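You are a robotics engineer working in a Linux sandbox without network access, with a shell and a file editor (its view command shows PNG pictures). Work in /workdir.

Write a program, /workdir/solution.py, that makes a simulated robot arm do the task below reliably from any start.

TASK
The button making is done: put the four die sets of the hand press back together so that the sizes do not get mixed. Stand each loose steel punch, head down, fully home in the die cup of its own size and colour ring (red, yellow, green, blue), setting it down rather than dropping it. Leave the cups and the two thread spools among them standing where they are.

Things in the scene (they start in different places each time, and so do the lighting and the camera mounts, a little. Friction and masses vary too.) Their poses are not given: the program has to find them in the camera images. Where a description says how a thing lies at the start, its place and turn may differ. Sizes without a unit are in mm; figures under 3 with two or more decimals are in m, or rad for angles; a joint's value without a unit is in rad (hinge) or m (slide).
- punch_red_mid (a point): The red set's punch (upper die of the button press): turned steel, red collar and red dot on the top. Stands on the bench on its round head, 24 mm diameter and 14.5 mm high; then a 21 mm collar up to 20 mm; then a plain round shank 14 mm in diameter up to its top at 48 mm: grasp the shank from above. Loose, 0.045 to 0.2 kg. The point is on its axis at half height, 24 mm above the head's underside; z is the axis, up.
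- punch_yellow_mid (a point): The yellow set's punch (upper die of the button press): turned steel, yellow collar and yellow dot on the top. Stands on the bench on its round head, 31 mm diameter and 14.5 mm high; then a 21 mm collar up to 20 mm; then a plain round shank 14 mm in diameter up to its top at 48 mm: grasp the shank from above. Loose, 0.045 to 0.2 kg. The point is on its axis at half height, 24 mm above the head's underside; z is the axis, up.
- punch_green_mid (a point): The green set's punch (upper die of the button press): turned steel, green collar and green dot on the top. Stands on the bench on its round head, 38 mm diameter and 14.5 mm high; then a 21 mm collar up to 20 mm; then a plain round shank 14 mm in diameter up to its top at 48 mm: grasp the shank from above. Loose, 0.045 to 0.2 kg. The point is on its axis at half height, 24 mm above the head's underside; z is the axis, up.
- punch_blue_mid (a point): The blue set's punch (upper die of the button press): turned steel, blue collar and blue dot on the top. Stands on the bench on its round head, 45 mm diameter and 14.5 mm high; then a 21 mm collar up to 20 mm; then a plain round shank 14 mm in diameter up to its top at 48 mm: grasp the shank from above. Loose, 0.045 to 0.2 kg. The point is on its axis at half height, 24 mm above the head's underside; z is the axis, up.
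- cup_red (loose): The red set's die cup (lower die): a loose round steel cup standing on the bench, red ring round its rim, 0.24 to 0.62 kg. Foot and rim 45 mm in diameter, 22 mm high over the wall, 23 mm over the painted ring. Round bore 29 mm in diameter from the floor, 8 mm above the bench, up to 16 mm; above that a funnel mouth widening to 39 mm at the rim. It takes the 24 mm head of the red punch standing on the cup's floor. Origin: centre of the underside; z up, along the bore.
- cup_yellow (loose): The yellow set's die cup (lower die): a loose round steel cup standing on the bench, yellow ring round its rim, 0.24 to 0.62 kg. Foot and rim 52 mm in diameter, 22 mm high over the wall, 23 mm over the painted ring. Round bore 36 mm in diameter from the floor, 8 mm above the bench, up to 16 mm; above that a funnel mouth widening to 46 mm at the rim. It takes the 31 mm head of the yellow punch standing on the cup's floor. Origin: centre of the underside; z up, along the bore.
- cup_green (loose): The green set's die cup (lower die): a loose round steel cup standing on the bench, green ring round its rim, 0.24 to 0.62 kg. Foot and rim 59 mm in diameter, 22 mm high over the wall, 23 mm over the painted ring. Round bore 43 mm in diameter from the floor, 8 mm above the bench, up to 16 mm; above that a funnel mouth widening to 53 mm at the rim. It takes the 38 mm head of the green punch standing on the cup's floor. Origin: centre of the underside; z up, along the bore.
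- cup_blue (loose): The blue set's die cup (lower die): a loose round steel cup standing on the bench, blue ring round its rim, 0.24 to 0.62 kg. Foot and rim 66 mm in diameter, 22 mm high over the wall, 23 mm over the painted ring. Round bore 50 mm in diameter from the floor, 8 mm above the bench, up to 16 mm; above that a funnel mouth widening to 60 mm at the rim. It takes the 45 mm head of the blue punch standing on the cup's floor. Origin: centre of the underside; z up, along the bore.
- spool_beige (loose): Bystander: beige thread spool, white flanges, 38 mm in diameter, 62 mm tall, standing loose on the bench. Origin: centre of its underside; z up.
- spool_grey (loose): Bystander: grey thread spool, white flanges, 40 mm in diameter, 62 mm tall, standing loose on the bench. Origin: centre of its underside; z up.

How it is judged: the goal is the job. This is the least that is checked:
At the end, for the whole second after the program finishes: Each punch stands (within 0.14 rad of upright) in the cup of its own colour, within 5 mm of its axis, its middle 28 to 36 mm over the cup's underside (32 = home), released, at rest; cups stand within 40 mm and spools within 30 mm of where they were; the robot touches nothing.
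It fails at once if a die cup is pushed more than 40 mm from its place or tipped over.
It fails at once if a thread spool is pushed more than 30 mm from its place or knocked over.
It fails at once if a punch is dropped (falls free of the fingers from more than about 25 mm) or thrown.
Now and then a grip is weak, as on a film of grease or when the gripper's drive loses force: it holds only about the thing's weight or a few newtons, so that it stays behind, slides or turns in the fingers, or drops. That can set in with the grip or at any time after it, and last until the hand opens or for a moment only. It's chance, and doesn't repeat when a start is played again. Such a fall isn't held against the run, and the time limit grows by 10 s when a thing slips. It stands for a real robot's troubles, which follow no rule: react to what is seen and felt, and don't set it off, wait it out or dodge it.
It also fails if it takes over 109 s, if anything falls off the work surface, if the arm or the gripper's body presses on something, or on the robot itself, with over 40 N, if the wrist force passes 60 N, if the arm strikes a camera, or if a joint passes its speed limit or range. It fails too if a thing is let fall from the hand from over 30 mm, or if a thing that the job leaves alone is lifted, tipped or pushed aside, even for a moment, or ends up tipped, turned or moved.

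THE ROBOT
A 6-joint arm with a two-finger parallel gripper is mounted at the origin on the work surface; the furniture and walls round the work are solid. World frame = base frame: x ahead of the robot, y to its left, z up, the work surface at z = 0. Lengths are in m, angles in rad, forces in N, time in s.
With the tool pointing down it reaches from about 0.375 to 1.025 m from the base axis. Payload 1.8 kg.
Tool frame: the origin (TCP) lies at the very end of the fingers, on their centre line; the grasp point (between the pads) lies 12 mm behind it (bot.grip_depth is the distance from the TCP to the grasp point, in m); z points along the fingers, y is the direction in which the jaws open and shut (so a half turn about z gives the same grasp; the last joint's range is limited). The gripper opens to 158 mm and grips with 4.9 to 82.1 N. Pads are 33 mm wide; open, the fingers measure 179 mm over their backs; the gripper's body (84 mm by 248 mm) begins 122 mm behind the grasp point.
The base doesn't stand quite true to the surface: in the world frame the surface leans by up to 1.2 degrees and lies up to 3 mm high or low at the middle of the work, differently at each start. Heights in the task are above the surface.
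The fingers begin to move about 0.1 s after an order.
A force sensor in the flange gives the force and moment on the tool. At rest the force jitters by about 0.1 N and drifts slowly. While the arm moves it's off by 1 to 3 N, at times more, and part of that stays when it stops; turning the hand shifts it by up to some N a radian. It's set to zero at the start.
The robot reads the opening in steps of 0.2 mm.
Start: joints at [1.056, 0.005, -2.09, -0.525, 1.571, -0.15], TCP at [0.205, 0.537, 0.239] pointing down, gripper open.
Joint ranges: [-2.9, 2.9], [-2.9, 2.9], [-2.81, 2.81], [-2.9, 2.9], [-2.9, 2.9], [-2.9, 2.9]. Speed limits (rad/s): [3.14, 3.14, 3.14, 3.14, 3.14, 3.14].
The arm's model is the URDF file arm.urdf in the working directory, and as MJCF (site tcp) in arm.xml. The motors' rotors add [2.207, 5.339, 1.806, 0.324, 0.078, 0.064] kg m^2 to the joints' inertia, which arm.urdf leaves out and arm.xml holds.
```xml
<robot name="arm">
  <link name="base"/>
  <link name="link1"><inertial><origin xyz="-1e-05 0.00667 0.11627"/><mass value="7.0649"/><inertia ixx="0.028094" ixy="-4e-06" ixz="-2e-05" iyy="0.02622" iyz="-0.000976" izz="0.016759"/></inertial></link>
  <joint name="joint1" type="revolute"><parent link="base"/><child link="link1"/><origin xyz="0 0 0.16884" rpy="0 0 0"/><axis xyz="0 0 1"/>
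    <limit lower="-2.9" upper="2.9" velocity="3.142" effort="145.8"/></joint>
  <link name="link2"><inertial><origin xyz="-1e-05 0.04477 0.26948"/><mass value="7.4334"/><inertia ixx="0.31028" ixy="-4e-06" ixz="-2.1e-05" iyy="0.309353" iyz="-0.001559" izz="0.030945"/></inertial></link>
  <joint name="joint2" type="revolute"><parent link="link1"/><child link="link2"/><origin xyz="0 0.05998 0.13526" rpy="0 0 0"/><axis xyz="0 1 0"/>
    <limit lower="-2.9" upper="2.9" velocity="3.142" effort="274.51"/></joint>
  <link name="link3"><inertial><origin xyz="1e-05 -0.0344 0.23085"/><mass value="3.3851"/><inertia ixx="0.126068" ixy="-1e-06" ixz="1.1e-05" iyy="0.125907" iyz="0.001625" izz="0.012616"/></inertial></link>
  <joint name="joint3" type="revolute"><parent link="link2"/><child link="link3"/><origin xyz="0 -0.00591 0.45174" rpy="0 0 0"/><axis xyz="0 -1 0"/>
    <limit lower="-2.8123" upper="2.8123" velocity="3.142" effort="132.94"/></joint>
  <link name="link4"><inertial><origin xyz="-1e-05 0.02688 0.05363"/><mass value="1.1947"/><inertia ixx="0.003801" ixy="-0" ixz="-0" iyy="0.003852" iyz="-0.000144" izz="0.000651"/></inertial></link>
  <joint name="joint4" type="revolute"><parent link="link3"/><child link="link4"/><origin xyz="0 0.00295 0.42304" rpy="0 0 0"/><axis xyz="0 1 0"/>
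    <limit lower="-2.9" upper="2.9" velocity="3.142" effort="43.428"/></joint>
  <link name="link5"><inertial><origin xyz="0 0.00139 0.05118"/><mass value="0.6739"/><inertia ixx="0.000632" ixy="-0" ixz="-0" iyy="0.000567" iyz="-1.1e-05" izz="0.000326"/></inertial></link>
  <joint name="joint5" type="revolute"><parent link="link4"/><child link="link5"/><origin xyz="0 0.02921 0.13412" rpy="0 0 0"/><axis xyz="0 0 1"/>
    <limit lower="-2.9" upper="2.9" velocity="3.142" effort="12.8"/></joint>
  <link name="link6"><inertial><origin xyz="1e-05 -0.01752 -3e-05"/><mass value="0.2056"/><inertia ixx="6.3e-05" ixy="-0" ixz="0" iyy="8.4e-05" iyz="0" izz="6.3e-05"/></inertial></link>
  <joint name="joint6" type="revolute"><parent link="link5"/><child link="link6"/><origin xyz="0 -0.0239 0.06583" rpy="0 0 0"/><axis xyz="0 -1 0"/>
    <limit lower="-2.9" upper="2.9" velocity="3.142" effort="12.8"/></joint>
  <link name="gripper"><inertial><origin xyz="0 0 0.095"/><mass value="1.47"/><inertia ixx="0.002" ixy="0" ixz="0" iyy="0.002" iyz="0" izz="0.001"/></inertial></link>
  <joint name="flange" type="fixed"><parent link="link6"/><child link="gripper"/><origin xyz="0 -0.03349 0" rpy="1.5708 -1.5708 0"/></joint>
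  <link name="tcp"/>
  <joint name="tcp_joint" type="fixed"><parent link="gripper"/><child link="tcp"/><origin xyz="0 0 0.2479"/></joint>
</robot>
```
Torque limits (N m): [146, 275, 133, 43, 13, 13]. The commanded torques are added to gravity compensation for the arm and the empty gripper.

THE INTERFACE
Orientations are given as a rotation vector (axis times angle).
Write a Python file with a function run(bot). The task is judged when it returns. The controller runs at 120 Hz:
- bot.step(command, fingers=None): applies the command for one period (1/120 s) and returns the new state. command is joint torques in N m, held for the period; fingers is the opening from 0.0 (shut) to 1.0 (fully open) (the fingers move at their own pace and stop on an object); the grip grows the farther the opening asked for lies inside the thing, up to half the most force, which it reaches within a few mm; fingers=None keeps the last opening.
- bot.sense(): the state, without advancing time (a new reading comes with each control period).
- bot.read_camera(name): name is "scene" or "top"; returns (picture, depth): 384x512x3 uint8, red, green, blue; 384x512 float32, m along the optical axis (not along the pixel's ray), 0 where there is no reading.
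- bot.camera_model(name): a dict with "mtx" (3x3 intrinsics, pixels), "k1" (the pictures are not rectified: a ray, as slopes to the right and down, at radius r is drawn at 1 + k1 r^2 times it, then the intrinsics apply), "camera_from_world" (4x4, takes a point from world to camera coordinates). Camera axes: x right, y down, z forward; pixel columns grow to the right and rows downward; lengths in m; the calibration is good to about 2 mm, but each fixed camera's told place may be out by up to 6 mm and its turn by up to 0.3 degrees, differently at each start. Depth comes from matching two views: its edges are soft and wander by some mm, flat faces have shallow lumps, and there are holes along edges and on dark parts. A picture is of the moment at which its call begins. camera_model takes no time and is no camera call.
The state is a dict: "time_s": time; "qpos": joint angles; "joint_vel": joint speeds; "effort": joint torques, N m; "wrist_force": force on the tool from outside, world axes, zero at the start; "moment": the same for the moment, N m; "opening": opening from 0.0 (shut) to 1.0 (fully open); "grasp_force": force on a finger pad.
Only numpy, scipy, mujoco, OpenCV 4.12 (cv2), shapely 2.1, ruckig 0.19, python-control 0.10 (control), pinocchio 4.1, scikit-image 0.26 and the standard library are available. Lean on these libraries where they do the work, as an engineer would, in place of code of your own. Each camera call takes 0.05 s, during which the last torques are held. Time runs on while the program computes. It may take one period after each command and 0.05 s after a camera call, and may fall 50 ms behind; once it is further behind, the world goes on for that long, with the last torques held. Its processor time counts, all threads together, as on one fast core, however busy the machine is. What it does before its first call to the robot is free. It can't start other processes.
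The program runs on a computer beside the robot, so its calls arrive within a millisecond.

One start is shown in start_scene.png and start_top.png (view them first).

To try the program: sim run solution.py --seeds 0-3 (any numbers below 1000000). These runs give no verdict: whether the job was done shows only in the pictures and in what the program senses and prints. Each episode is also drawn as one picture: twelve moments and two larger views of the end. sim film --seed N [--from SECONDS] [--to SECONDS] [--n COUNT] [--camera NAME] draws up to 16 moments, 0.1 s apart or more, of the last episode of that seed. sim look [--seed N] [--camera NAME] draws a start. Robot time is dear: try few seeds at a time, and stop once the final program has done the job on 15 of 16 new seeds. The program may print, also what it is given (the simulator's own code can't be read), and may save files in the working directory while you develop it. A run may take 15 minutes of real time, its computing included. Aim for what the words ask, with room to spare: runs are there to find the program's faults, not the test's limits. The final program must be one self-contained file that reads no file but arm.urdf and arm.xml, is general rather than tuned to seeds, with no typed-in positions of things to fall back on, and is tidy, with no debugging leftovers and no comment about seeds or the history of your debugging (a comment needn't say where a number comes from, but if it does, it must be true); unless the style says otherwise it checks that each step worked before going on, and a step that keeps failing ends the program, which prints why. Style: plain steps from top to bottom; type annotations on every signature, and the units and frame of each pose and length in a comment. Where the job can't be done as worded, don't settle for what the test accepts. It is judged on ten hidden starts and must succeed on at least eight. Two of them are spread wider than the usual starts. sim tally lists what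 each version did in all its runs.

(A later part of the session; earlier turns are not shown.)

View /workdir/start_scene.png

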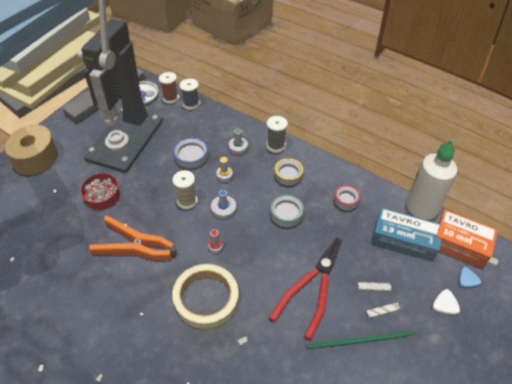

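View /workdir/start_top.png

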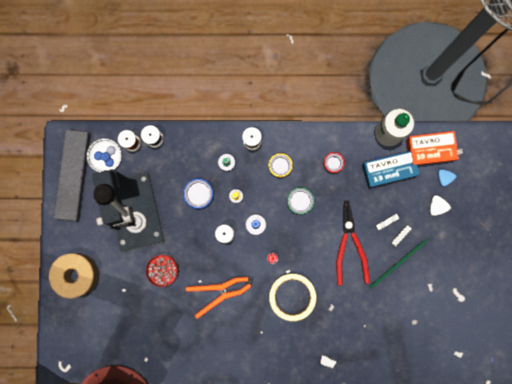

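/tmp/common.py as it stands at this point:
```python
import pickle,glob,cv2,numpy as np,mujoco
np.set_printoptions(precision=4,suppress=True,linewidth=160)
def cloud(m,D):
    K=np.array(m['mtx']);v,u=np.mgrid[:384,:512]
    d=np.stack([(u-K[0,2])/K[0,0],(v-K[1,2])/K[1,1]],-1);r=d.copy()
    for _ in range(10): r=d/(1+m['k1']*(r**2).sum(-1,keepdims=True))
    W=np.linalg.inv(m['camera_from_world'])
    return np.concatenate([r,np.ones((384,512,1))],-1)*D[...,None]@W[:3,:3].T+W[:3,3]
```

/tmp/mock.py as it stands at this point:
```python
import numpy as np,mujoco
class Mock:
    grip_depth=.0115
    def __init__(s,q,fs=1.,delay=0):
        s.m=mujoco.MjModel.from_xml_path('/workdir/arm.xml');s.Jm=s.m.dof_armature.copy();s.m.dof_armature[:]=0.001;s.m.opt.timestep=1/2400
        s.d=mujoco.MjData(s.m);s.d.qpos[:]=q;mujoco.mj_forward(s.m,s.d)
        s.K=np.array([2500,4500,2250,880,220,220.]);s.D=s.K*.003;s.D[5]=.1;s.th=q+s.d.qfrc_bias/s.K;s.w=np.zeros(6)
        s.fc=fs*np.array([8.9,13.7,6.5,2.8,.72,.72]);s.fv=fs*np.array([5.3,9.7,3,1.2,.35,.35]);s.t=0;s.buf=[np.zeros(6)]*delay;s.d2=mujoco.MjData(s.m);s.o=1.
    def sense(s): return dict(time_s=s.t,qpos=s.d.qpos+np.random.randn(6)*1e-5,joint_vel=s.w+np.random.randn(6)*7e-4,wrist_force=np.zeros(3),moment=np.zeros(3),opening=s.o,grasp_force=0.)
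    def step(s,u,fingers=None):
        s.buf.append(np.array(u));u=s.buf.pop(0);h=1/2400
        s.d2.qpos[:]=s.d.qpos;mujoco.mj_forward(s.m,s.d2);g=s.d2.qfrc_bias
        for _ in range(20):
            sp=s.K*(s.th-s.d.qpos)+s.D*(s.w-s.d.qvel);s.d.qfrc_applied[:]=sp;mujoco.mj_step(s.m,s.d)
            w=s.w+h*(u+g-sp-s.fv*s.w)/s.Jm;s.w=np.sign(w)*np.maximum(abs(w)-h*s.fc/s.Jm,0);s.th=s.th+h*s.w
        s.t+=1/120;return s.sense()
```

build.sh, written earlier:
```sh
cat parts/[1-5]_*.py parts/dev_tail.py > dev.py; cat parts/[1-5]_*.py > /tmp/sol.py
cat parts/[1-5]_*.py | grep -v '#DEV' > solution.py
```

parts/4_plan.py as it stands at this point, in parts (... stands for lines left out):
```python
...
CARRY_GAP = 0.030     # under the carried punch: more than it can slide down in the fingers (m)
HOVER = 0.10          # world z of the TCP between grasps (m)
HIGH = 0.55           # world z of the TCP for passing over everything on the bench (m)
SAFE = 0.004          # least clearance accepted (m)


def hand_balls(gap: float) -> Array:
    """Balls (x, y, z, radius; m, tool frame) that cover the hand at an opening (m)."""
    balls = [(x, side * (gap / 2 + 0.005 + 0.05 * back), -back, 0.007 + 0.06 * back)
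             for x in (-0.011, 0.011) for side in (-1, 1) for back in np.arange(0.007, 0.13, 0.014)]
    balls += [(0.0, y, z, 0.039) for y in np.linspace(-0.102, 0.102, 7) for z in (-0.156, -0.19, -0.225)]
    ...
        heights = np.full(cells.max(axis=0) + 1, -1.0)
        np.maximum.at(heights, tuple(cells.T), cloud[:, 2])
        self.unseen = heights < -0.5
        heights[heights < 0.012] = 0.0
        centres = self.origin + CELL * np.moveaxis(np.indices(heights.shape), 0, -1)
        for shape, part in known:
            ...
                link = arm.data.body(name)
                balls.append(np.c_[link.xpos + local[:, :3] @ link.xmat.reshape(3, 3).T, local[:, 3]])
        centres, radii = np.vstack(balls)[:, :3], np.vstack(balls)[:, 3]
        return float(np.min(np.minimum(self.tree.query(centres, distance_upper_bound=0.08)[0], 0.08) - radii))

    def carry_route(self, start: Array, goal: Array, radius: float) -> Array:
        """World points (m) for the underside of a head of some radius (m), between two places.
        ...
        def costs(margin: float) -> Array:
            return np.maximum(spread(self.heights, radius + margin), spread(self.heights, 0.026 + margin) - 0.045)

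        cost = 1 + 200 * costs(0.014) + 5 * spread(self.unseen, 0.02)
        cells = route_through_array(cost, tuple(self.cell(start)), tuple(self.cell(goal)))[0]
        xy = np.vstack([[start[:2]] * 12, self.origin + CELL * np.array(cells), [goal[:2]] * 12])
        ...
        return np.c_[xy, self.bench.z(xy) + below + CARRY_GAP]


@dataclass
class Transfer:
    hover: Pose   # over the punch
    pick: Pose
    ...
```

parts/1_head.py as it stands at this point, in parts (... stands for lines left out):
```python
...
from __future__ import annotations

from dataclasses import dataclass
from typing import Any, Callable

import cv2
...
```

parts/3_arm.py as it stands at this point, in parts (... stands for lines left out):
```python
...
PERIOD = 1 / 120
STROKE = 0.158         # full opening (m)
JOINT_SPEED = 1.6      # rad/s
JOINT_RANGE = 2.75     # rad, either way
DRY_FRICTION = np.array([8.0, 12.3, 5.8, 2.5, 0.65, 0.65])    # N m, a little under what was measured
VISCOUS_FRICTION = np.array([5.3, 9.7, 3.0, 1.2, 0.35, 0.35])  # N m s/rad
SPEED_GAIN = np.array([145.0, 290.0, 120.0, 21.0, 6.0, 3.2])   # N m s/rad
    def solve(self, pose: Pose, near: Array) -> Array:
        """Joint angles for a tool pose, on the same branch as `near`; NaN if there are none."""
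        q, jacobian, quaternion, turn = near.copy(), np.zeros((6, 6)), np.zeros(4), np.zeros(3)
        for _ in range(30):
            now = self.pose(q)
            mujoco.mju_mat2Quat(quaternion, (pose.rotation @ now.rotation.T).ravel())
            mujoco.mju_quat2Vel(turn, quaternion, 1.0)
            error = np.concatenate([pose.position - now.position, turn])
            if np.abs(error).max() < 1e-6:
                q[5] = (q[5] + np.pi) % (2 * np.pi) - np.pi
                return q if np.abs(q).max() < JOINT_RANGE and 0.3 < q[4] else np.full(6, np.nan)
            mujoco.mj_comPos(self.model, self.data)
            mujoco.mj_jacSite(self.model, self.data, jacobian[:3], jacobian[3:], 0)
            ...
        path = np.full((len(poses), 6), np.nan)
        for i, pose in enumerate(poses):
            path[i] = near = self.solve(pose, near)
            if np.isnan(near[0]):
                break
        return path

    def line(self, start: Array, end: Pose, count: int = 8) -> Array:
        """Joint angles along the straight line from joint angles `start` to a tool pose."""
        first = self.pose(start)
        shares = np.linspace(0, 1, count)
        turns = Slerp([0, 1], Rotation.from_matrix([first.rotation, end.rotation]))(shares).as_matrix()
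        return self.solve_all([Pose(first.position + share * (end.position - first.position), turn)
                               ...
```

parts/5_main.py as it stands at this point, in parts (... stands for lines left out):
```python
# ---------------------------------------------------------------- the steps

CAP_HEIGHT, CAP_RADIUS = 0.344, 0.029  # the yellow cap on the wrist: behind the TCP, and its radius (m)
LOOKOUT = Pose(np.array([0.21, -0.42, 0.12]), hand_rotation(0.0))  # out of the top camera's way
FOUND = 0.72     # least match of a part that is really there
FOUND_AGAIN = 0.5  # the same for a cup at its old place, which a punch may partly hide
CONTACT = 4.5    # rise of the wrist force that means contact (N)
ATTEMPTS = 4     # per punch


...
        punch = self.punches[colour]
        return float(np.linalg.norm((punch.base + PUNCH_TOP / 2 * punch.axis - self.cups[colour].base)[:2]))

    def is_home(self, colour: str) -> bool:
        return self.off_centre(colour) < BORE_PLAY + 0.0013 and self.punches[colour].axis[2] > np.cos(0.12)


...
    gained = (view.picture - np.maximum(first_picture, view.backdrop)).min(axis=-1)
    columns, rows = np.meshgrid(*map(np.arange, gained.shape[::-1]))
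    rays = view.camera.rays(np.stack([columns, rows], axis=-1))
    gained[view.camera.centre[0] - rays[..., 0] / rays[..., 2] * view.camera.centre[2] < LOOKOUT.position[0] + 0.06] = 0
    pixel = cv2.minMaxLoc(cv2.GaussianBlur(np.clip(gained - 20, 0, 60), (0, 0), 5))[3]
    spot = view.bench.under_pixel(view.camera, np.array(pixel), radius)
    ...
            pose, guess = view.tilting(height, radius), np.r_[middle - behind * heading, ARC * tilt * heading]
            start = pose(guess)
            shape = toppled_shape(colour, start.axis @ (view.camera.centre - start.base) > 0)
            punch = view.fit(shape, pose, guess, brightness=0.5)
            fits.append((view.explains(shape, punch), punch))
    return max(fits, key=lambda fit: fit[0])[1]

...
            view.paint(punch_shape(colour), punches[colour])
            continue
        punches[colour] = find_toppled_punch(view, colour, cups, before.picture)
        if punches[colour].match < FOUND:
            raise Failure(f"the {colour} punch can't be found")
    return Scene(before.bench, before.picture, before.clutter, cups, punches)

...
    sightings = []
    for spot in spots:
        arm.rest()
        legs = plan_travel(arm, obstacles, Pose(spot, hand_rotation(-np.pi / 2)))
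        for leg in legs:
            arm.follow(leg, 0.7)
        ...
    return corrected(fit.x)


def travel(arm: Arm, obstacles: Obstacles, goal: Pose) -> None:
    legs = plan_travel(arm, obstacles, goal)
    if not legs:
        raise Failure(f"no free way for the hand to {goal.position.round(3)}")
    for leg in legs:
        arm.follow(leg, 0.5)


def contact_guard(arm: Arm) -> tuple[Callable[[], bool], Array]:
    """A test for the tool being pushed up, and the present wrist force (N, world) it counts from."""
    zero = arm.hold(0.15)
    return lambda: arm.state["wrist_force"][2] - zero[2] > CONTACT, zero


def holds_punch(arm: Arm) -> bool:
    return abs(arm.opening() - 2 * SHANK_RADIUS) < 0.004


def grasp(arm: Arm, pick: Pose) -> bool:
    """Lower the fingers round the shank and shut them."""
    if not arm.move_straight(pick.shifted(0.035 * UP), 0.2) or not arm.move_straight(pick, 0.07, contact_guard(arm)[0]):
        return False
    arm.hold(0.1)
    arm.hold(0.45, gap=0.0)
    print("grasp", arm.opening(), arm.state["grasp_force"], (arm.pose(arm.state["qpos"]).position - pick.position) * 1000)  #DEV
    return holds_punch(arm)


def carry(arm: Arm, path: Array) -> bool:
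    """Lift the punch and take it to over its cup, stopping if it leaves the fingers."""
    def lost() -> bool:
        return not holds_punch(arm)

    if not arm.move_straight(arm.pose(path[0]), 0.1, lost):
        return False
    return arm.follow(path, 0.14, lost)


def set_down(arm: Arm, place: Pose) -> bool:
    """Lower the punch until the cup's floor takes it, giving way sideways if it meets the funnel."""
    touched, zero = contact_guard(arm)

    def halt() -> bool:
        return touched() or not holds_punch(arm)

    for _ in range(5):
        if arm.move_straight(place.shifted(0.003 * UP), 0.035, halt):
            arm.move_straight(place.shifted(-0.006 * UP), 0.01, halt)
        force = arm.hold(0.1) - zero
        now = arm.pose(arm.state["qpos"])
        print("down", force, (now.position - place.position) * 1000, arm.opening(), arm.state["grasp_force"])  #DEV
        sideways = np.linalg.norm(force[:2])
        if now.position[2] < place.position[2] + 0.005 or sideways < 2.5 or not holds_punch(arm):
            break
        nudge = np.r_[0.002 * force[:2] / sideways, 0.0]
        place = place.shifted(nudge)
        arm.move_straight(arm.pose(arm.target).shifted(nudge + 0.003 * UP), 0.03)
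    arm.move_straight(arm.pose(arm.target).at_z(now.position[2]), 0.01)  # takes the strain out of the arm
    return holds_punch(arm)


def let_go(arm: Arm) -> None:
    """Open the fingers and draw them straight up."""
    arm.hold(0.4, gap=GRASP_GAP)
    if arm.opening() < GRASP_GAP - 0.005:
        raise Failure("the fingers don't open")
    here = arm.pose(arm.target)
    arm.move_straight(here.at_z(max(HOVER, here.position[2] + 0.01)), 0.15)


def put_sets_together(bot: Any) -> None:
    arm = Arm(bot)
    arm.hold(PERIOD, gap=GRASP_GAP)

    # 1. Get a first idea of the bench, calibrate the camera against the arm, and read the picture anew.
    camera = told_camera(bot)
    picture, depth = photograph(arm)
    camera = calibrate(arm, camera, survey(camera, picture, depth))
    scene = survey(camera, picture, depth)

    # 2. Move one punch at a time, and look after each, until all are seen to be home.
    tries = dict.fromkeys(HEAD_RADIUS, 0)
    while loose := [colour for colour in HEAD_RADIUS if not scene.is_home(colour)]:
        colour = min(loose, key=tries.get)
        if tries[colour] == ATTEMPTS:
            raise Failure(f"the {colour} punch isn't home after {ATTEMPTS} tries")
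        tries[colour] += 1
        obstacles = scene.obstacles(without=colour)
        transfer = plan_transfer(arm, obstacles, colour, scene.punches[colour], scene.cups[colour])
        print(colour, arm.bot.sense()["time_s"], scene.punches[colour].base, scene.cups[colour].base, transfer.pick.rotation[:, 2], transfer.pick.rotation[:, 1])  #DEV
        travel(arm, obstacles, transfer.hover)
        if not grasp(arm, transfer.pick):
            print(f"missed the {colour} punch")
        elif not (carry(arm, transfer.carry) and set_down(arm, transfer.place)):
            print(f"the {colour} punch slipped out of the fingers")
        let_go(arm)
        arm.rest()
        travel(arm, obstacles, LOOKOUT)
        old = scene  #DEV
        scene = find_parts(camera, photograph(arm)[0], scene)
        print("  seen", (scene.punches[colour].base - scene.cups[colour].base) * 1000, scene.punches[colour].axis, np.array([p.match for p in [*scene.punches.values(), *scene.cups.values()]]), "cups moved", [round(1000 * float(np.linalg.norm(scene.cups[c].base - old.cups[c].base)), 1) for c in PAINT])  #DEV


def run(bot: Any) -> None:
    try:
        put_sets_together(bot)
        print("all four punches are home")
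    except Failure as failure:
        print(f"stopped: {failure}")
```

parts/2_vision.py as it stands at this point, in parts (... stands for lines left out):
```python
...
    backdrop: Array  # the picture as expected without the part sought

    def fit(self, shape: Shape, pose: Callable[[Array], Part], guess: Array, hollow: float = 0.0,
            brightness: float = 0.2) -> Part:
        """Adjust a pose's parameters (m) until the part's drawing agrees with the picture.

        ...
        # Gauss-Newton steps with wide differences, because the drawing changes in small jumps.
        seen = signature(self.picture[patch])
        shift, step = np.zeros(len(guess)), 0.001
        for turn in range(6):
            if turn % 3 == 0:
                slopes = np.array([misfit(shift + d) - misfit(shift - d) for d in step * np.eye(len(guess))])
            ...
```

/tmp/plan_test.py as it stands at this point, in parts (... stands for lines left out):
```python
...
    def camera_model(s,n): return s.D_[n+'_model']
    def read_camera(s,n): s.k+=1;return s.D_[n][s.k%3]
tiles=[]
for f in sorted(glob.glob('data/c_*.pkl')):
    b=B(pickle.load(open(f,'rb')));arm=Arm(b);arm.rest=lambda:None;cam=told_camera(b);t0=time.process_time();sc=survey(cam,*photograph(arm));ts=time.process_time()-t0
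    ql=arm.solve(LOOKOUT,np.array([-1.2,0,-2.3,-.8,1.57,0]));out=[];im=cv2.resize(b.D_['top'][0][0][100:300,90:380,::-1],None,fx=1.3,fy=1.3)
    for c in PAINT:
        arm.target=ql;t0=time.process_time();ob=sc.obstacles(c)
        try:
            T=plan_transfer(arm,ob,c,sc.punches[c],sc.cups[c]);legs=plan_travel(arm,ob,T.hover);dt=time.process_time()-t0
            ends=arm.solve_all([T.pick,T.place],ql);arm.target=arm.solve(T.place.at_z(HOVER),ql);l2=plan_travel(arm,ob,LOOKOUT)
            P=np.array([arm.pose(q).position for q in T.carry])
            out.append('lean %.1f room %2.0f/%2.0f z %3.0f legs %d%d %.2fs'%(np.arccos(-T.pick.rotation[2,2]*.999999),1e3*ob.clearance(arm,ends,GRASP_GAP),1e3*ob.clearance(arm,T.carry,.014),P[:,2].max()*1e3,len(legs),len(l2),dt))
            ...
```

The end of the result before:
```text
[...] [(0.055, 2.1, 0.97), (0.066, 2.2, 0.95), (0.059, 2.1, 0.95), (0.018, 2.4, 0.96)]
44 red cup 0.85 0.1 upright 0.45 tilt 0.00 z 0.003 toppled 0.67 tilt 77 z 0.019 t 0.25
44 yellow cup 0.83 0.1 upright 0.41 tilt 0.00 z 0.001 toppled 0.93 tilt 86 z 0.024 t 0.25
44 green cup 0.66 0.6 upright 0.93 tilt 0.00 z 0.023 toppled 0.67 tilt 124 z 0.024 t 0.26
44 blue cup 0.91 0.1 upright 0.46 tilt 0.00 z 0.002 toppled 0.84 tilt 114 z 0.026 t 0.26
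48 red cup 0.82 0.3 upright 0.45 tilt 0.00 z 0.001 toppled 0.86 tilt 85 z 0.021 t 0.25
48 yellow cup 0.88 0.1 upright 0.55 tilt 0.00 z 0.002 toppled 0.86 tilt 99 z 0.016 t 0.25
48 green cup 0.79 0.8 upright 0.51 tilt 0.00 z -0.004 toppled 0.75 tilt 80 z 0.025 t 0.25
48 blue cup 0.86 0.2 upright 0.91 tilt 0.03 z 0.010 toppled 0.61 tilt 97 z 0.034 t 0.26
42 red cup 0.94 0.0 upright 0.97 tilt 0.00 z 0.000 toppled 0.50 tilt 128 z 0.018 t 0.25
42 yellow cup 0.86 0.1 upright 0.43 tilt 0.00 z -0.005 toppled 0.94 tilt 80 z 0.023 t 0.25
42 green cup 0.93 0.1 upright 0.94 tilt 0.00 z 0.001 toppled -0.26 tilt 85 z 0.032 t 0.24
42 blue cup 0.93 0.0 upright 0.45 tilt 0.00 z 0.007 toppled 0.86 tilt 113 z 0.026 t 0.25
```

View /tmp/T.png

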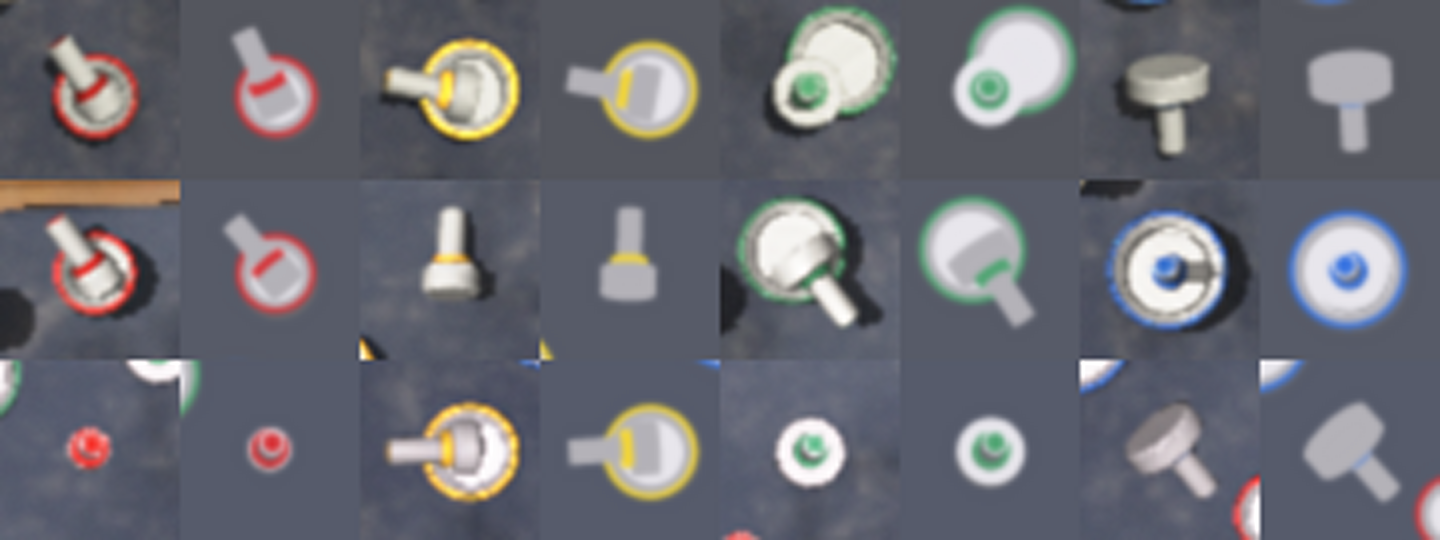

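```bash
cd /workdir; python3 - <<'E'
s=open('parts/4_plan.py').read()
s=s.replace("heights[heights < 0.012] = 0.0","heights[heights < 0.007] = 0.0  # lumps in the depth")
s=s.replace("SAFE = 0.004          # least clearance accepted (m)","SAFE = 0.004          # least clearance accepted (m)\nROOMY = 0.014         # clearance that ends the search for a better one (m)")
s=s.replace('''        return float(np.min(np.minimum(self.tree.query(centres, distance_upper_bound=0.08)[0], 0.08) - radii))
''','''        distances = np.minimum(self.tree.query(centres, distance_upper_bound=0.08)[0], 0.08)
        over_bench = np.where(radii > 0.02, centres[:, 2] - self.bench.z(centres), 1.0)  # the fingers may touch it
        return float(np.min(np.minimum(distances, over_bench) - radii))

    def free_spots(self, near: Array) -> Array:
        """World xy (m) of places with bare bench all round, the nearest to a world point first."""
        room = ndimage.distance_transform_edt((self.heights == 0) & ~ndimage.binary_opening(self.unseen)) * CELL
        spots = self.origin + 6 * CELL * np.argwhere(room[::6, ::6] > 0.05)
        spots = spots[spots[:, 0] > SEEN_FROM + 0.04]
        return spots[np.argsort(np.linalg.norm(spots - near[:2], axis=1))]
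''')
s=s.replace("5 * spread(self.unseen, 0.02)","5 * spread(self.unseen, 0.02) + 3 * spread(self.heights > 0.2, 0.08)")
s=s.replace('''

def hand_balls''','''LOOKOUT = Pose(np.array([0.21, -0.42, 0.12]), hand_rotation(0.0))  # where the arm waits while the camera looks
SEEN_FROM = LOOKOUT.position[0] + 0.06  # world x (m) beyond which the waiting arm hides nothing


def hand_balls''',1)
a=s.index("@dataclass\nclass Transfer")
s=s[:a]+'''def shank_grasp(arm: Arm, yaw: float, lean: float) -> Pose:
    """A tool pose on the shank, in the punch's frame: origin at its underside, z along its axis (m)."""
    rotation, depth = hand_rotation(yaw, lean), arm.bot.grip_depth
    height = PAD_LOW + depth * np.cos(lean) + PAD_HALF_WIDTH * abs(np.sin(lean))
    return Pose(height * UP + depth * rotation[:, 2], rotation)


def plan_travel(arm: Arm, obstacles: Obstacles, start: Array, goal: Pose, lowest: float = 0.0) -> list[Array]:
    """Legs of joint angles: up to at least world z `lowest` (m), across, and down to the goal. [] if none."""
    here = arm.pose(start)
    for z in (lowest, lowest + 0.14, lowest + 0.2, 0.4, HIGH):
        rise = arm.line(start, here.at_z(max(z, here.position[2])))
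        over = arm.solve(goal.at_z(max(z, goal.position[2])), rise[-1])
        across, drop = np.linspace(rise[-1], over, 24), arm.line(over, goal)
        if (obstacles.clearance(arm, across[2:-2], GRASP_GAP) > ROOMY
                and obstacles.clearance(arm, np.vstack([rise[2:], across, drop]), GRASP_GAP) > SAFE):
            return [leg for leg in (rise, across, drop) if np.abs(leg[-1] - leg[0]).max() > 1e-4]
    return []


@dataclass
class Transfer:
    grasp: Pose   # in the punch's frame
    pick: Pose
    carry: Array  # joint angles from the lifted punch to over the cup
    place: Pose   # with the punch on the cup's floor


def plan_transfer(arm: Arm, obstacles: Obstacles, colour: str, punch: Part, cup: Part) -> Transfer:
    """Choose a turn and lean of the hand that keep the robot clear all the way from punch to cup."""
    route = obstacles.carry_route(punch.base, cup.base, HEAD_RADIUS[colour])
    best, best_score = None, -np.inf
    for lean in (0.0, 0.2, -0.2, 0.4, -0.4, 0.6, -0.6):
        for yaw in np.linspace(-np.pi, np.pi, 16, endpoint=False):
            grasp = shank_grasp(arm, yaw, lean)
            pick, place = grasp.shifted(punch.base), grasp.shifted(cup.base + CUP_FLOOR * UP)
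            ends = arm.solve_all([pick, place], arm.target)
            effort = 0.005 * abs(lean) + 0.001 * abs(ends[0, 5] - arm.target[5])
            if obstacles.clearance(arm, ends, GRASP_GAP) < SAFE or 1.3 * ROOMY - effort < best_score:
                continue
            # The fingers always come close to the cup's rim, so room is compared from just above it.
            above = arm.solve(place.shifted(0.012 * UP), ends[1])
            upright = np.vstack([arm.line(ends[0], pick.at_z(HOVER), 4), arm.line(above, place.at_z(HOVER), 4)])
            carry = arm.solve_all([grasp.shifted(point) for point in route[::4]], ends[0])
            room = min(obstacles.clearance(arm, upright, GRASP_GAP), obstacles.clearance(arm, carry, 2 * SHANK_RADIUS))
            score = min(room, 1.3 * ROOMY) - effort
            if room > SAFE and np.ptp(carry[:, 5]) < np.pi and score > best_score:
                best, best_score = Transfer(grasp, pick, carry, place), score
        if best_score > ROOMY:
            break
    if best is None:
        raise Failure(f"no way to move the {colour} punch keeps the arm clear of the things round it")
    best.carry = arm.solve_all([best.grasp.shifted(point) for point in route], best.carry[0])
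    return best


@dataclass
class Righting:
    pick: Pose
    legs: list[Array]  # joint angles from the pick to just over the place
    place: Pose        # with the head's edge on the bench


def plan_righting(arm: Arm, obstacles: Obstacles, colour: str, punch: Part, cup: Part) -> Righting:
    """Plan to take a tilted punch by the shank and turn it far enough to settle on its head on bare bench."""
    def tool_pose(grasp: Pose, base: Array, heading: float, tilt: float) -> Pose:
        turn = Rotation.from_euler("ZY", [heading, tilt]).as_matrix()
        return Pose(base + turn @ grasp.position, turn @ grasp.rotation)

    heading, tilt = np.arctan2(punch.axis[1], punch.axis[0]), np.arccos(punch.axis[2])
    left = max(0.0, tilt - 1.3)  # tilt at release: the hand can't lean any further over the bench
    spots = obstacles.free_spots(cup.base)[:20]
    for lean in (0.17, 0.4, 0.0):  # of the hand at the pick, toward the shank's end
        grasps = [shank_grasp(arm, 0.0, tilt - lean), shank_grasp(arm, np.pi, lean - tilt)]
        picks = [tool_pose(grasp, punch.base, heading, tilt) for grasp in grasps]
        starts = [arm.solve(pick.shifted(0.022 * UP), arm.target) for pick in picks]
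        usable = [i for i in (0, 1) if obstacles.clearance(arm, starts[i][None], GRASP_GAP) > SAFE]
        for spot, i, turn in product(spots, usable, np.linspace(-np.pi, np.pi, 12, endpoint=False)):
            base = obstacles.bench.point(spot, HEAD_RADIUS[colour] * np.sin(left))
            place = tool_pose(grasps[i], base, turn, left)
            if obstacles.clearance(arm, arm.solve(place, starts[i])[None], GRASP_GAP) > ROOMY:
                legs = plan_travel(arm, obstacles, starts[i], place.shifted(0.02 * UP), lowest=0.14)
                if legs:
                    return Righting(picks[i], legs, place)
    raise Failure(f"the {colour} punch has toppled where the hand can't stand it up again")


'''
open('parts/4_plan.py','w').write(s)

s=open('parts/1_head.py').read().replace("from typing","from itertools import product\nfrom typing");open('parts/1_head.py','w').write(s)

s=open('parts/3_arm.py').read()
s=s.replace('''        for _ in range(30):
            now''','''        for _ in range(0 if np.isnan(near).any() else 20):
            now''').replace("return q if np.abs(q).max() < JOINT_RANGE and 0.3 < q[4] else","return q if np.all((JOINT_LOW < q) & (q < JOINT_HIGH)) else")
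s=s.replace("JOINT_RANGE = 2.75     # rad, either way\n","JOINT_LOW = np.array([-2.75, -2.75, -2.75, -1.9, 0.3, -2.75])  # rad: one branch, and no folding on itself\nJOINT_HIGH = np.array([2.75, 2.75, -0.3, 1.9, 2.75, 2.75])\n")
s=s.replace('''            if np.isnan(near[0]):
                break
''','')
s=s.replace('''        first = self.pose(start)
''','''        if np.isnan(start).any():
            return np.full((count, 6), np.nan)
        first = self.pose(start)
''')
open('parts/3_arm.py','w').write(s)

s=open('parts/5_main.py').read()
s=s.replace("LOOKOUT = Pose(np.array([0.21, -0.42, 0.12]), hand_rotation(0.0))  # out of the top camera's way\n","")
s=s.replace("< LOOKOUT.position[0] + 0.06] = 0","< SEEN_FROM] = 0")
s=s.replace("plan_travel(arm, obstacles, Pose(spot","plan_travel(arm, obstacles, arm.target, Pose(spot")
s=s.replace('''        if punches[colour].match < FOUND:
            raise''','''        if punches[colour].match < FOUND_AGAIN:
            raise''')
s=s.replace('''            punch = view.fit(shape, pose, guess, brightness=0.5)
''','''            punch = view.fit(shape, pose, guess, brightness=0.5, steps=9)
''')
s=s.replace('''        return self.off_centre(colour) < BORE_PLAY + 0.0013 and self.punches[colour].axis[2] > np.cos(0.12)''','''        return self.is_upright(colour) and self.off_centre(colour) < BORE_PLAY + 0.0015''')
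s=s.replace('''    def is_home''','''    def is_upright(self, colour: str) -> bool:
        return self.punches[colour].axis[2] > np.cos(0.13)

    def is_home''')
s=s.replace("ATTEMPTS = 4 ","FIRM = 15.0      # least pad force of a sound grip (N)\nATTEMPTS = 5 ")
a=s.index("def travel(")
s=s[:a]+'''def travel(arm: Arm, obstacles: Obstacles, goal: Pose) -> None:
    """Take the empty hand to a pose."""
    legs = plan_travel(arm, obstacles, arm.target, goal)
    if not legs:
        raise Failure(f"no free way for the hand to {goal.position.round(3)}")
    for leg in legs:
        arm.follow(leg, 0.5)


def holds_punch(arm: Arm) -> bool:
    return abs(arm.opening() - 2 * SHANK_RADIUS) < 0.004


def holds_firmly(arm: Arm) -> bool:
    return holds_punch(arm) and arm.state["grasp_force"] > FIRM


def lower(arm: Arm, stages: list[tuple[Pose, float]], stop: Callable[[], bool] = lambda: False) -> Array:
    """Go down through poses, each at its speed (m/s), until something is touched or `stop` says so.

    Return the contact force (N, world), after taking the strain out of the arm again.
    """
    zero = arm.hold(0.15)
    for pose, speed in stages:
        if not arm.move_straight(pose, speed, lambda: arm.state["wrist_force"][2] - zero[2] > CONTACT or stop()):
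            force = arm.hold(0.1) - zero
            print("down", force, (arm.pose(arm.state["qpos"]).position - stages[-1][0].position) * 1000, arm.opening(), arm.state["grasp_force"])  #DEV
            arm.move_straight(arm.pose(arm.target).at_z(arm.pose(arm.state["qpos"]).position[2] + 0.0003), 0.01)
            return force
    return np.zeros(3)


def take(arm: Arm, obstacles: Obstacles, pick: Pose, speed: float) -> bool:
    """Bring the fingers down round the shank, the last part at some speed (m/s), and shut them."""
    travel(arm, obstacles, pick.at_z(HOVER))
    arm.move_straight(pick.shifted(0.03 * UP), 0.2)
    lower(arm, [(pick, speed)])
    if arm.pose(arm.target).position[2] > pick.position[2] + 0.02:
        return False
    arm.hold(0.05)
    arm.hold(0.4, gap=0.0)
    print("grasp", arm.opening(), arm.state["grasp_force"], (arm.pose(arm.state["qpos"]).position - pick.position) * 1000)  #DEV
    return holds_firmly(arm)


def carry(arm: Arm, bench: Bench, transfer: Transfer) -> bool:
    """Lift the punch and take it to over its cup. If the grip fades over bare bench, put the punch down there."""
    def height() -> float:
        """Of the punch's underside over the bench (m)."""
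        underside = arm.pose(arm.target).position - transfer.grasp.position
        return underside[2] - bench.z(underside)

    def failing() -> bool:
        return not holds_punch(arm) or (not holds_firmly(arm) and height() < CARRY_GAP + 0.001)

    if arm.move_straight(arm.pose(transfer.carry[0]), 0.1, failing) and arm.follow(transfer.carry, 0.14, failing):
        return True
    if holds_punch(arm):
        down = arm.pose(arm.target).shifted(-(height() + 0.004) * UP)
        lower(arm, [(down, 0.035)], lambda: not holds_punch(arm))
    return False


def seat(arm: Arm, place: Pose) -> bool:
    """Lower the punch until the cup's floor takes it, giving way sideways if it meets the funnel."""
    for _ in range(5):
        stages = [(place.shifted(0.003 * UP), 0.035), (place.shifted(-0.006 * UP), 0.01)]
        force = lower(arm, stages, lambda: not holds_punch(arm))
        here, sideways = arm.pose(arm.target), np.linalg.norm(force[:2])
        if here.position[2] < place.position[2] + 0.005 or sideways < 2.0 or not holds_punch(arm):
            break
        nudge = np.r_[0.002 * force[:2] / sideways, 0.0]
        place = place.shifted(nudge)
        arm.move_straight(here.shifted(nudge + 0.002 * UP), 0.03)
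    return holds_punch(arm)


def let_go(arm: Arm) -> None:
    """Open the fingers and draw them straight up."""
    arm.hold(0.45, gap=GRASP_GAP)
    for _ in range(10):
        if arm.opening() > GRASP_GAP - 0.004:
            here = arm.pose(arm.target)
            arm.move_straight(here.at_z(max(HOVER, here.position[2] + 0.01)), 0.15)
            return
        arm.hold(0.2)
    raise Failure("the fingers don't open")


def move_to_cup(arm: Arm, scene: Scene, obstacles: Obstacles, colour: str) -> None:
    """One try at taking an upright punch to its cup."""
    transfer = plan_transfer(arm, obstacles, colour, scene.punches[colour], scene.cups[colour])
    print(colour, arm.bot.sense()["time_s"], scene.punches[colour].base, scene.cups[colour].base, transfer.pick.rotation[:, 2], transfer.pick.rotation[:, 1])  #DEV
    if not take(arm, obstacles, transfer.pick, 0.06):
        print(f"no firm grip on the {colour} punch")
    elif not (carry(arm, scene.bench, transfer) and seat(arm, transfer.place)):
        print(f"lost the grip on the {colour} punch")
    let_go(arm)


def stand_up(arm: Arm, scene: Scene, obstacles: Obstacles, colour: str) -> None:
    """One try at standing a toppled punch on the bench."""
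    print(f"standing the {colour} punch up")
    righting = plan_righting(arm, obstacles, colour, scene.punches[colour], scene.cups[colour])
    print(colour, arm.bot.sense()["time_s"], scene.punches[colour], righting.place.position, righting.place.rotation[:, 2])  #DEV
    if take(arm, obstacles, righting.pick, 0.02):
        arm.move_straight(arm.pose(righting.legs[0][0]), 0.1)
        if all(arm.follow(leg, 0.3, lambda: not holds_punch(arm)) for leg in righting.legs):
            lower(arm, [(righting.place.shifted(-0.01 * UP), 0.02)])
    let_go(arm)


def put_sets_together(bot: Any) -> None:
    arm = Arm(bot)
    arm.hold(PERIOD, gap=GRASP_GAP)

    # 1. Get a first idea of the bench.
    camera = told_camera(bot)
    picture, depth = photograph(arm)
    scene = survey(camera, picture, depth)

    # 2. Calibrate the camera against the arm, and read the same picture anew.
    camera = calibrate(arm, camera, scene)
    scene = survey(camera, picture, depth)

    # 3. Move one punch at a time and look after each move, until all are seen to be home.
    tries = dict.fromkeys(HEAD_RADIUS, 0)
    while loose := [colour for colour in HEAD_RADIUS if not scene.is_home(colour)]:
        colour = min(loose, key=scene.is_upright)  # a toppled one first
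        if tries[colour] == ATTEMPTS:
            raise Failure(f"the {colour} punch isn't home after {ATTEMPTS} tries")
        tries[colour] += 1
        obstacles = scene.obstacles(without=colour)
        if scene.is_upright(colour):
            move_to_cup(arm, scene, obstacles, colour)
        else:
            stand_up(arm, scene, obstacles, colour)
        arm.rest()
        travel(arm, obstacles, LOOKOUT)
        old = scene  #DEV
        scene = find_parts(camera, photograph(arm)[0], scene)
        print("  seen", (scene.punches[colour].base - scene.cups[colour].base) * 1000, scene.punches[colour].axis, np.array([p.match for p in [*scene.punches.values(), *scene.cups.values()]]), "cups moved", [round(1000 * float(np.linalg.norm(scene.cups[c].base - old.cups[c].base)), 1) for c in PAINT])  #DEV


'''+s[s.index("def run("):]
open('parts/5_main.py','w').write(s)
s=open('parts/2_vision.py').read()
s=s.replace("brightness: float = 0.2) -> Part:","brightness: float = 0.2, steps: int = 6) -> Part:").replace("for turn in range(6)","for turn in range(steps)")
open('parts/2_vision.py','w').write(s)
E
sh build.sh; sed -i 's/plan_travel(arm,ob,T.hover)/plan_travel(arm,ob,ql,T.pick.at_z(HOVER))/; s/plan_travel(arm,ob,LOOKOUT)/plan_travel(arm,ob,arm.target,LOOKOUT)/' /tmp/plan_test.py;  OMP_NUM_THREADS=1 python3 /tmp/plan_test.py | grep -v sensed
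cat > /tmp/wide.py <<'E'
from common import *
from sol import *
import time
from mock import Mock
class B(Mock):
    def __init__(s,d): super().__init__(d['state']['qpos']);s.D_=d;s.k=0
    def camera_model(s,n): return s.D_[n+'_model']
    def read_camera(s,n): s.k+=1;return s.D_[n][s.k%3]
rng=np.random.default_rng(0);fs=sorted(glob.glob('data/c_*.pkl'));ok=n=0;ts=[]
for f in fs[:10]:
    b=B(pickle.load(open(f,'rb')));arm=Arm(b);arm.rest=lambda:None;cam=told_camera(b);sc=survey(cam,*photograph(arm))
    ql=arm.solve(LOOKOUT,np.array([-1.2,0,-2.3,-.8,1.57,0]))
    for c in PAINT:
      for k in range(2):
        arm.target=ql;ob=sc.obstacles(c);a=rng.uniform(-3.14,3.14);h=np.array([np.cos(a),np.sin(a)]);r=HEAD_RADIUS[c];V=View(cam,sc.bench,None,None)
        p=V.tilting(.008,r)(np.r_[sc.cups[c].base[:2],ARC*1.35*h]) if k else V.tilting(0,r)(np.r_[sc.punches[c].base[:2]-.02*h,ARC*(1.57+np.arctan2(r-.007,.0335))*h])
        t0=time.process_time();n+=1
        try:
            R=plan_righting(arm,ob,c,p,sc.cups[c]);ts.append(time.process_time()-t0)
            assert plan_travel(arm,ob,ql,R.pick.at_z(HOVER)),'in';assert plan_travel(arm,ob,arm.solve(R.place.at_z(HOVER),R.legs[-1][-1]),LOOKOUT),'out';ok+=1
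        except (Failure,AssertionError) as e: print(c,k,p.base,p.axis,e,time.process_time()-t0)
print(ok,n,np.mean(ts),max(ts))
sc.clutter[(sc.clutter[:,2]<.07)&(sc.clutter[:,1]<-.13)&(sc.clutter[:,1]>-.5)&(sc.clutter[:,0]>.3),2]=0
for x in np.arange(.62,.29,-.03):
    row=''
    for y in np.arange(-.08,-.54,-.02):
        sc.cups={'blue':Part(sc.bench.point(np.array([.5,-.33])),UP)};sc.punches={};ob=sc.obstacles();p=Part(sc.bench.point(np.array([x,y])),UP)
        try:
            T=plan_transfer(arm,ob,'blue',p,sc.cups['blue']);row+=' %d'%round(np.arccos(-T.pick.rotation[2,2]*.999999)*10)+('.' if plan_travel(arm,ob,ql,T.pick.at_z(HOVER)) else 'T')
        except Failure: row+=' X '
    print('%.2f'%x,row)
E
OMP_NUM_THREADS=1 python3 /tmp/wide.py | grep -v sensed
```

```text
0.39 lean 0.2 room 11/28 z  83 legs 11 0.15s | lean 0.0 room  9/28 z  78 legs 11 0.10s | lean 0.0 room  9/28 z  76 legs 11 0.15s | lean 0.0 room  9/22 z  80 legs 11 0.13s
0.39 lean 0.0 room 10/28 z  77 legs 11 0.09s | lean 0.0 room  9/28 z  77 legs 11 0.09s | lean 0.0 room  9/28 z  79 legs 11 0.09s | lean 0.0 room  9/23 z  79 legs 11 0.13s
0.38 lean 0.0 room 10/24 z  77 legs 11 0.11s | lean 0.0 room  9/24 z  78 legs 11 0.12s | lean 0.2 room 10/23 z  82 legs 11 0.08s | lean 0.0 room  9/28 z  77 legs 11 0.13s
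0.39 lean 0.0 room  9/20 z  78 legs 11 0.16s | lean 0.0 room  9/25 z  79 legs 11 0.11s | lean 0.0 room  9/28 z  78 legs 11 0.11s | lean 0.0 room  9/23 z  76 legs 11 0.13s
0.37 lean 0.4 room 11/23 z  84 legs 11 0.11s | lean 0.0 room  9/28 z  78 legs 11 0.10s | lean 0.0 room  9/28 z  80 legs 11 0.10s | lean 0.0 room  9/28 z  78 legs 11 0.15s
0.36 lean 0.0 room  9/24 z  77 legs 11 0.15s | lean 0.0 room  9/27 z  79 legs 11 0.18s | lean 0.0 room  9/20 z  78 legs 11 0.14s | lean 0.0 room  9/28 z  78 legs 11 0.12s
0.38 lean 0.0 room 10/21 z  79 legs 11 0.15s | lean 0.0 room  9/19 z  77 legs 11 0.12s | lean 0.2 room 10/28 z  81 legs 11 0.13s | lean 0.0 room 10/28 z  78 legs 11 0.10s
0.39 lean 0.0 room  9/28 z  78 legs 11 0.11s | lean 0.0 room  9/22 z  79 legs 11 0.11s | lean 0.0 room  9/28 z  79 legs 11 0.11s | lean 0.0 room  9/22 z  78 legs 11 0.12s
0.40 lean 0.0 room 10/28 z  78 legs 11 0.10s | lean 0.0 room 10/24 z  79 legs 11 0.12s | lean 0.0 room 10/28 z  78 legs 11 0.14s | lean 0.0 room  9/28 z  78 legs 11 0.12s
0.41 lean 0.2 room 10/28 z  85 legs 11 0.12s | lean 0.0 room  9/28 z  77 legs 11 0.15s | lean 0.2 room 11/28 z  85 legs 11 0.09s | lean 0.0 room  9/28 z  78 legs 11 0.10s
0.41 lean 0.0 room 10/28 z  77 legs 11 0.11s | lean 0.0 room  9/23 z  80 legs 11 0.14s | lean 0.0 room  9/26 z  77 legs 11 0.10s | lean 0.0 room  9/28 z  79 legs 11 0.11s
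0.39 lean 0.0 room  9/24 z  78 legs 11 0.13s | lean 0.0 room  9/26 z  78 legs 11 0.11s | lean 0.0 room  9/28 z  78 legs 11 0.10s | lean 0.0 room 10/28 z  79 legs 11 0.10s
0.39 lean 0.0 room  9/25 z  79 legs 11 0.14s | lean 0.0 room  9/28 z  76 legs 11 0.12s | lean 0.0 room  9/28 z  80 legs 11 0.11s | lean 0.0 room  9/23 z  79 legs 11 0.13s
0.39 lean 0.0 room 10/28 z  77 legs 11 0.13s | lean 0.0 room  9/28 z  78 legs 11 0.10s | lean 0.0 room  9/28 z  78 legs 11 0.12s | lean 0.0 room  9/28 z  79 legs 11 0.13s
0.40 lean 0.2 room 11/23 z  82 legs 11 0.08s | lean 0.2 room 10/28 z  80 legs 11 0.10s | lean 0.0 room  9/28 z  78 legs 11 0.11s | lean 0.0 room  9/28 z  79 legs 11 0.11s
0.40 lean 0.0 room 10/28 z  79 legs 11 0.10s | lean 0.0 room  9/28 z  76 legs 11 0.11s | lean 0.2 room 11/28 z  84 legs 11 0.10s | lean 0.0 room  9/28 z  78 legs 11 0.11s
0.40 lean 0.0 room  9/28 z  79 legs 11 0.12s | lean 0.0 room  9/21 z  77 legs 11 0.10s | lean 0.0 room  9/28 z  79 legs 11 0.11s | lean 0.2 room 10/28 z  80 legs 11 0.18s
0.39 lean 0.0 room  9/28 z  76 legs 11 0.08s | lean 0.2 room 11/22 z  84 legs 11 0.09s | lean 0.0 room  9/28 z  80 legs 11 0.10s | lean 0.0 room  9/21 z  79 legs 11 0.12s
0.39 lean 0.2 room 10/25 z  83 legs 11 0.07s | lean 0.2 room 11/28 z  84 legs 11 0.15s | lean 0.0 room  9/28 z  77 legs 11 0.11s | lean 0.0 room  9/27 z  78 legs 11 0.13s
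0.39 lean 0.0 room 10/23 z  80 legs 11 0.10s | lean 0.0 room  9/28 z  77 legs 11 0.11s | lean 0.0 room  9/23 z  79 legs 11 0.11s | lean 0.0 room  9/27 z  75 legs 11 0.12s
0.40 lean 0.0 room  9/28 z  76 legs 11 0.09s | lean 0.0 room  9/28 z  78 legs 11 0.12s | lean 0.0 room  9/21 z  78 legs 11 0.14s | lean 0.0 room  9/28 z  80 legs 11 0.11s
0.39 lean 0.2 room 10/20 z  79 legs 11 0.08s | lean 0.0 room  9/28 z  80 legs 11 0.11s | lean 0.0 room  9/28 z  79 legs 11 0.10s | lean 0.0 room  9/22 z  77 legs 11 0.11s
red 0 [ 0.3939 -0.1621  0.016 ] [ 0.6453  0.7497 -0.1468] the red punch has toppled where the hand can't stand it up again 0.007321281000000068
yellow 1 [ 0.4301 -0.3202  0.0227] [-0.9703 -0.1026  0.219 ] the yellow punch has toppled where the hand can't stand it up again 0.0063662399999999675
blue 1 [ 0.5073 -0.2137  0.0316] [0.1261 0.9675 0.219 ] the blue punch has toppled where the hand can't stand it up again 0.006752061000000031
yellow 1 [ 0.3962 -0.1751  0.0225] [-0.9756 -0.0183  0.219 ] the yellow punch has toppled where the hand can't stand it up again 0.004621027
yellow 1 [ 0.406  -0.1829  0.0241] [-0.9685  0.1187  0.219 ] the yellow punch has toppled where the hand can't stand it up again 0.005006357999999711
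green 1 [ 0.3716 -0.3721  0.0281] [-0.749   0.6253  0.219 ] the green punch has toppled where the hand can't stand it up again 0.004839758000000138
yellow 1 [ 0.3715 -0.1993  0.0236] [-0.9114  0.3484  0.219 ] the yellow punch has toppled where the hand can't stand it up again 0.0046387370000005035
red 1 [ 0.4855 -0.1652  0.023 ] [-0.9359  0.276   0.219 ] the red punch has toppled where the hand can't stand it up again 0.005169307999999262
72 80 0.01993510265277775 0.031886608999999844
0.62  6. 6. 4. 4. 2. 2. 2. 2. 2. 0. 0. 0. 0. 0. 0. 0. 0. 0. 0. 0. 0. 0. 0.
0.59  X  X  6. 4. 4. 4. 2. 2. 2. 0. 0. 0. 0. 0. 0. 0. 0. 0. 0. 0. 0. 0. 0.
0.56  X  X  4. 4. 4. 2. 2. 2. 0. 0. 0. 0. 4. 4. 0. 0. 0. 0. 0. 0. 0. 0. 0.
0.53  6. 6. 4. 4. 2. 2. 0. 0. 0. 0. 6. 4. 4. 4. 6. 4. 0. 0. 0. 0. 0. 0. 4.
0.50  4. 4. 4. 2. 2. 2. 0. 0. 0. 0. 4. 2. X  X  4. 6. 0. 0. 0. 0. 0. 0. 4.
0.47  X  4. 2. 2. 2. 0. 0. 0. 0. 0. 2. 4. 2. 4. 6. 4. 0. 0. 0. 0. 0. 0. 0.
0.44  X  4. 2. 2. 0. 0. 0. 0. 0. 0. 0. 0. 4. 4. 0. 0. 0. 0. 0. 0. 0. 0. 0.
0.41  X  X  2. 0. 0. 0. 0. 0. 0. 0. 0. 0. 0. 0. 0. 0. 0. 0. 0. 0. 0. 0. 0.
0.38  X  2. 4. 0. 0. 0. 0. 0. 0. 0. 0. 0. 0. 0. 0. 0. 0. 0. 0. 0. 0. 0. 0.
0.35  6. 4. 2. 2. 0. 0. 0. 0. 0. 0. 0. 0. 0. 0. 0. 0. 0. 0. 0. 0. 0. 0. 0.
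0.32  4. 4. 6. 2. 2. 2. 2. 0. 0. 0. 0. 0. 0. 0. 0. 0. 0. 0. 0. 0. 0. 0. 0.
0.29  6. 4. 4. 6. 6. 4. 2. 2. 4. 4. 4. 2. 2. 4. 4. 4. 6. 6. 0. 0. 2. 0. 2.
```

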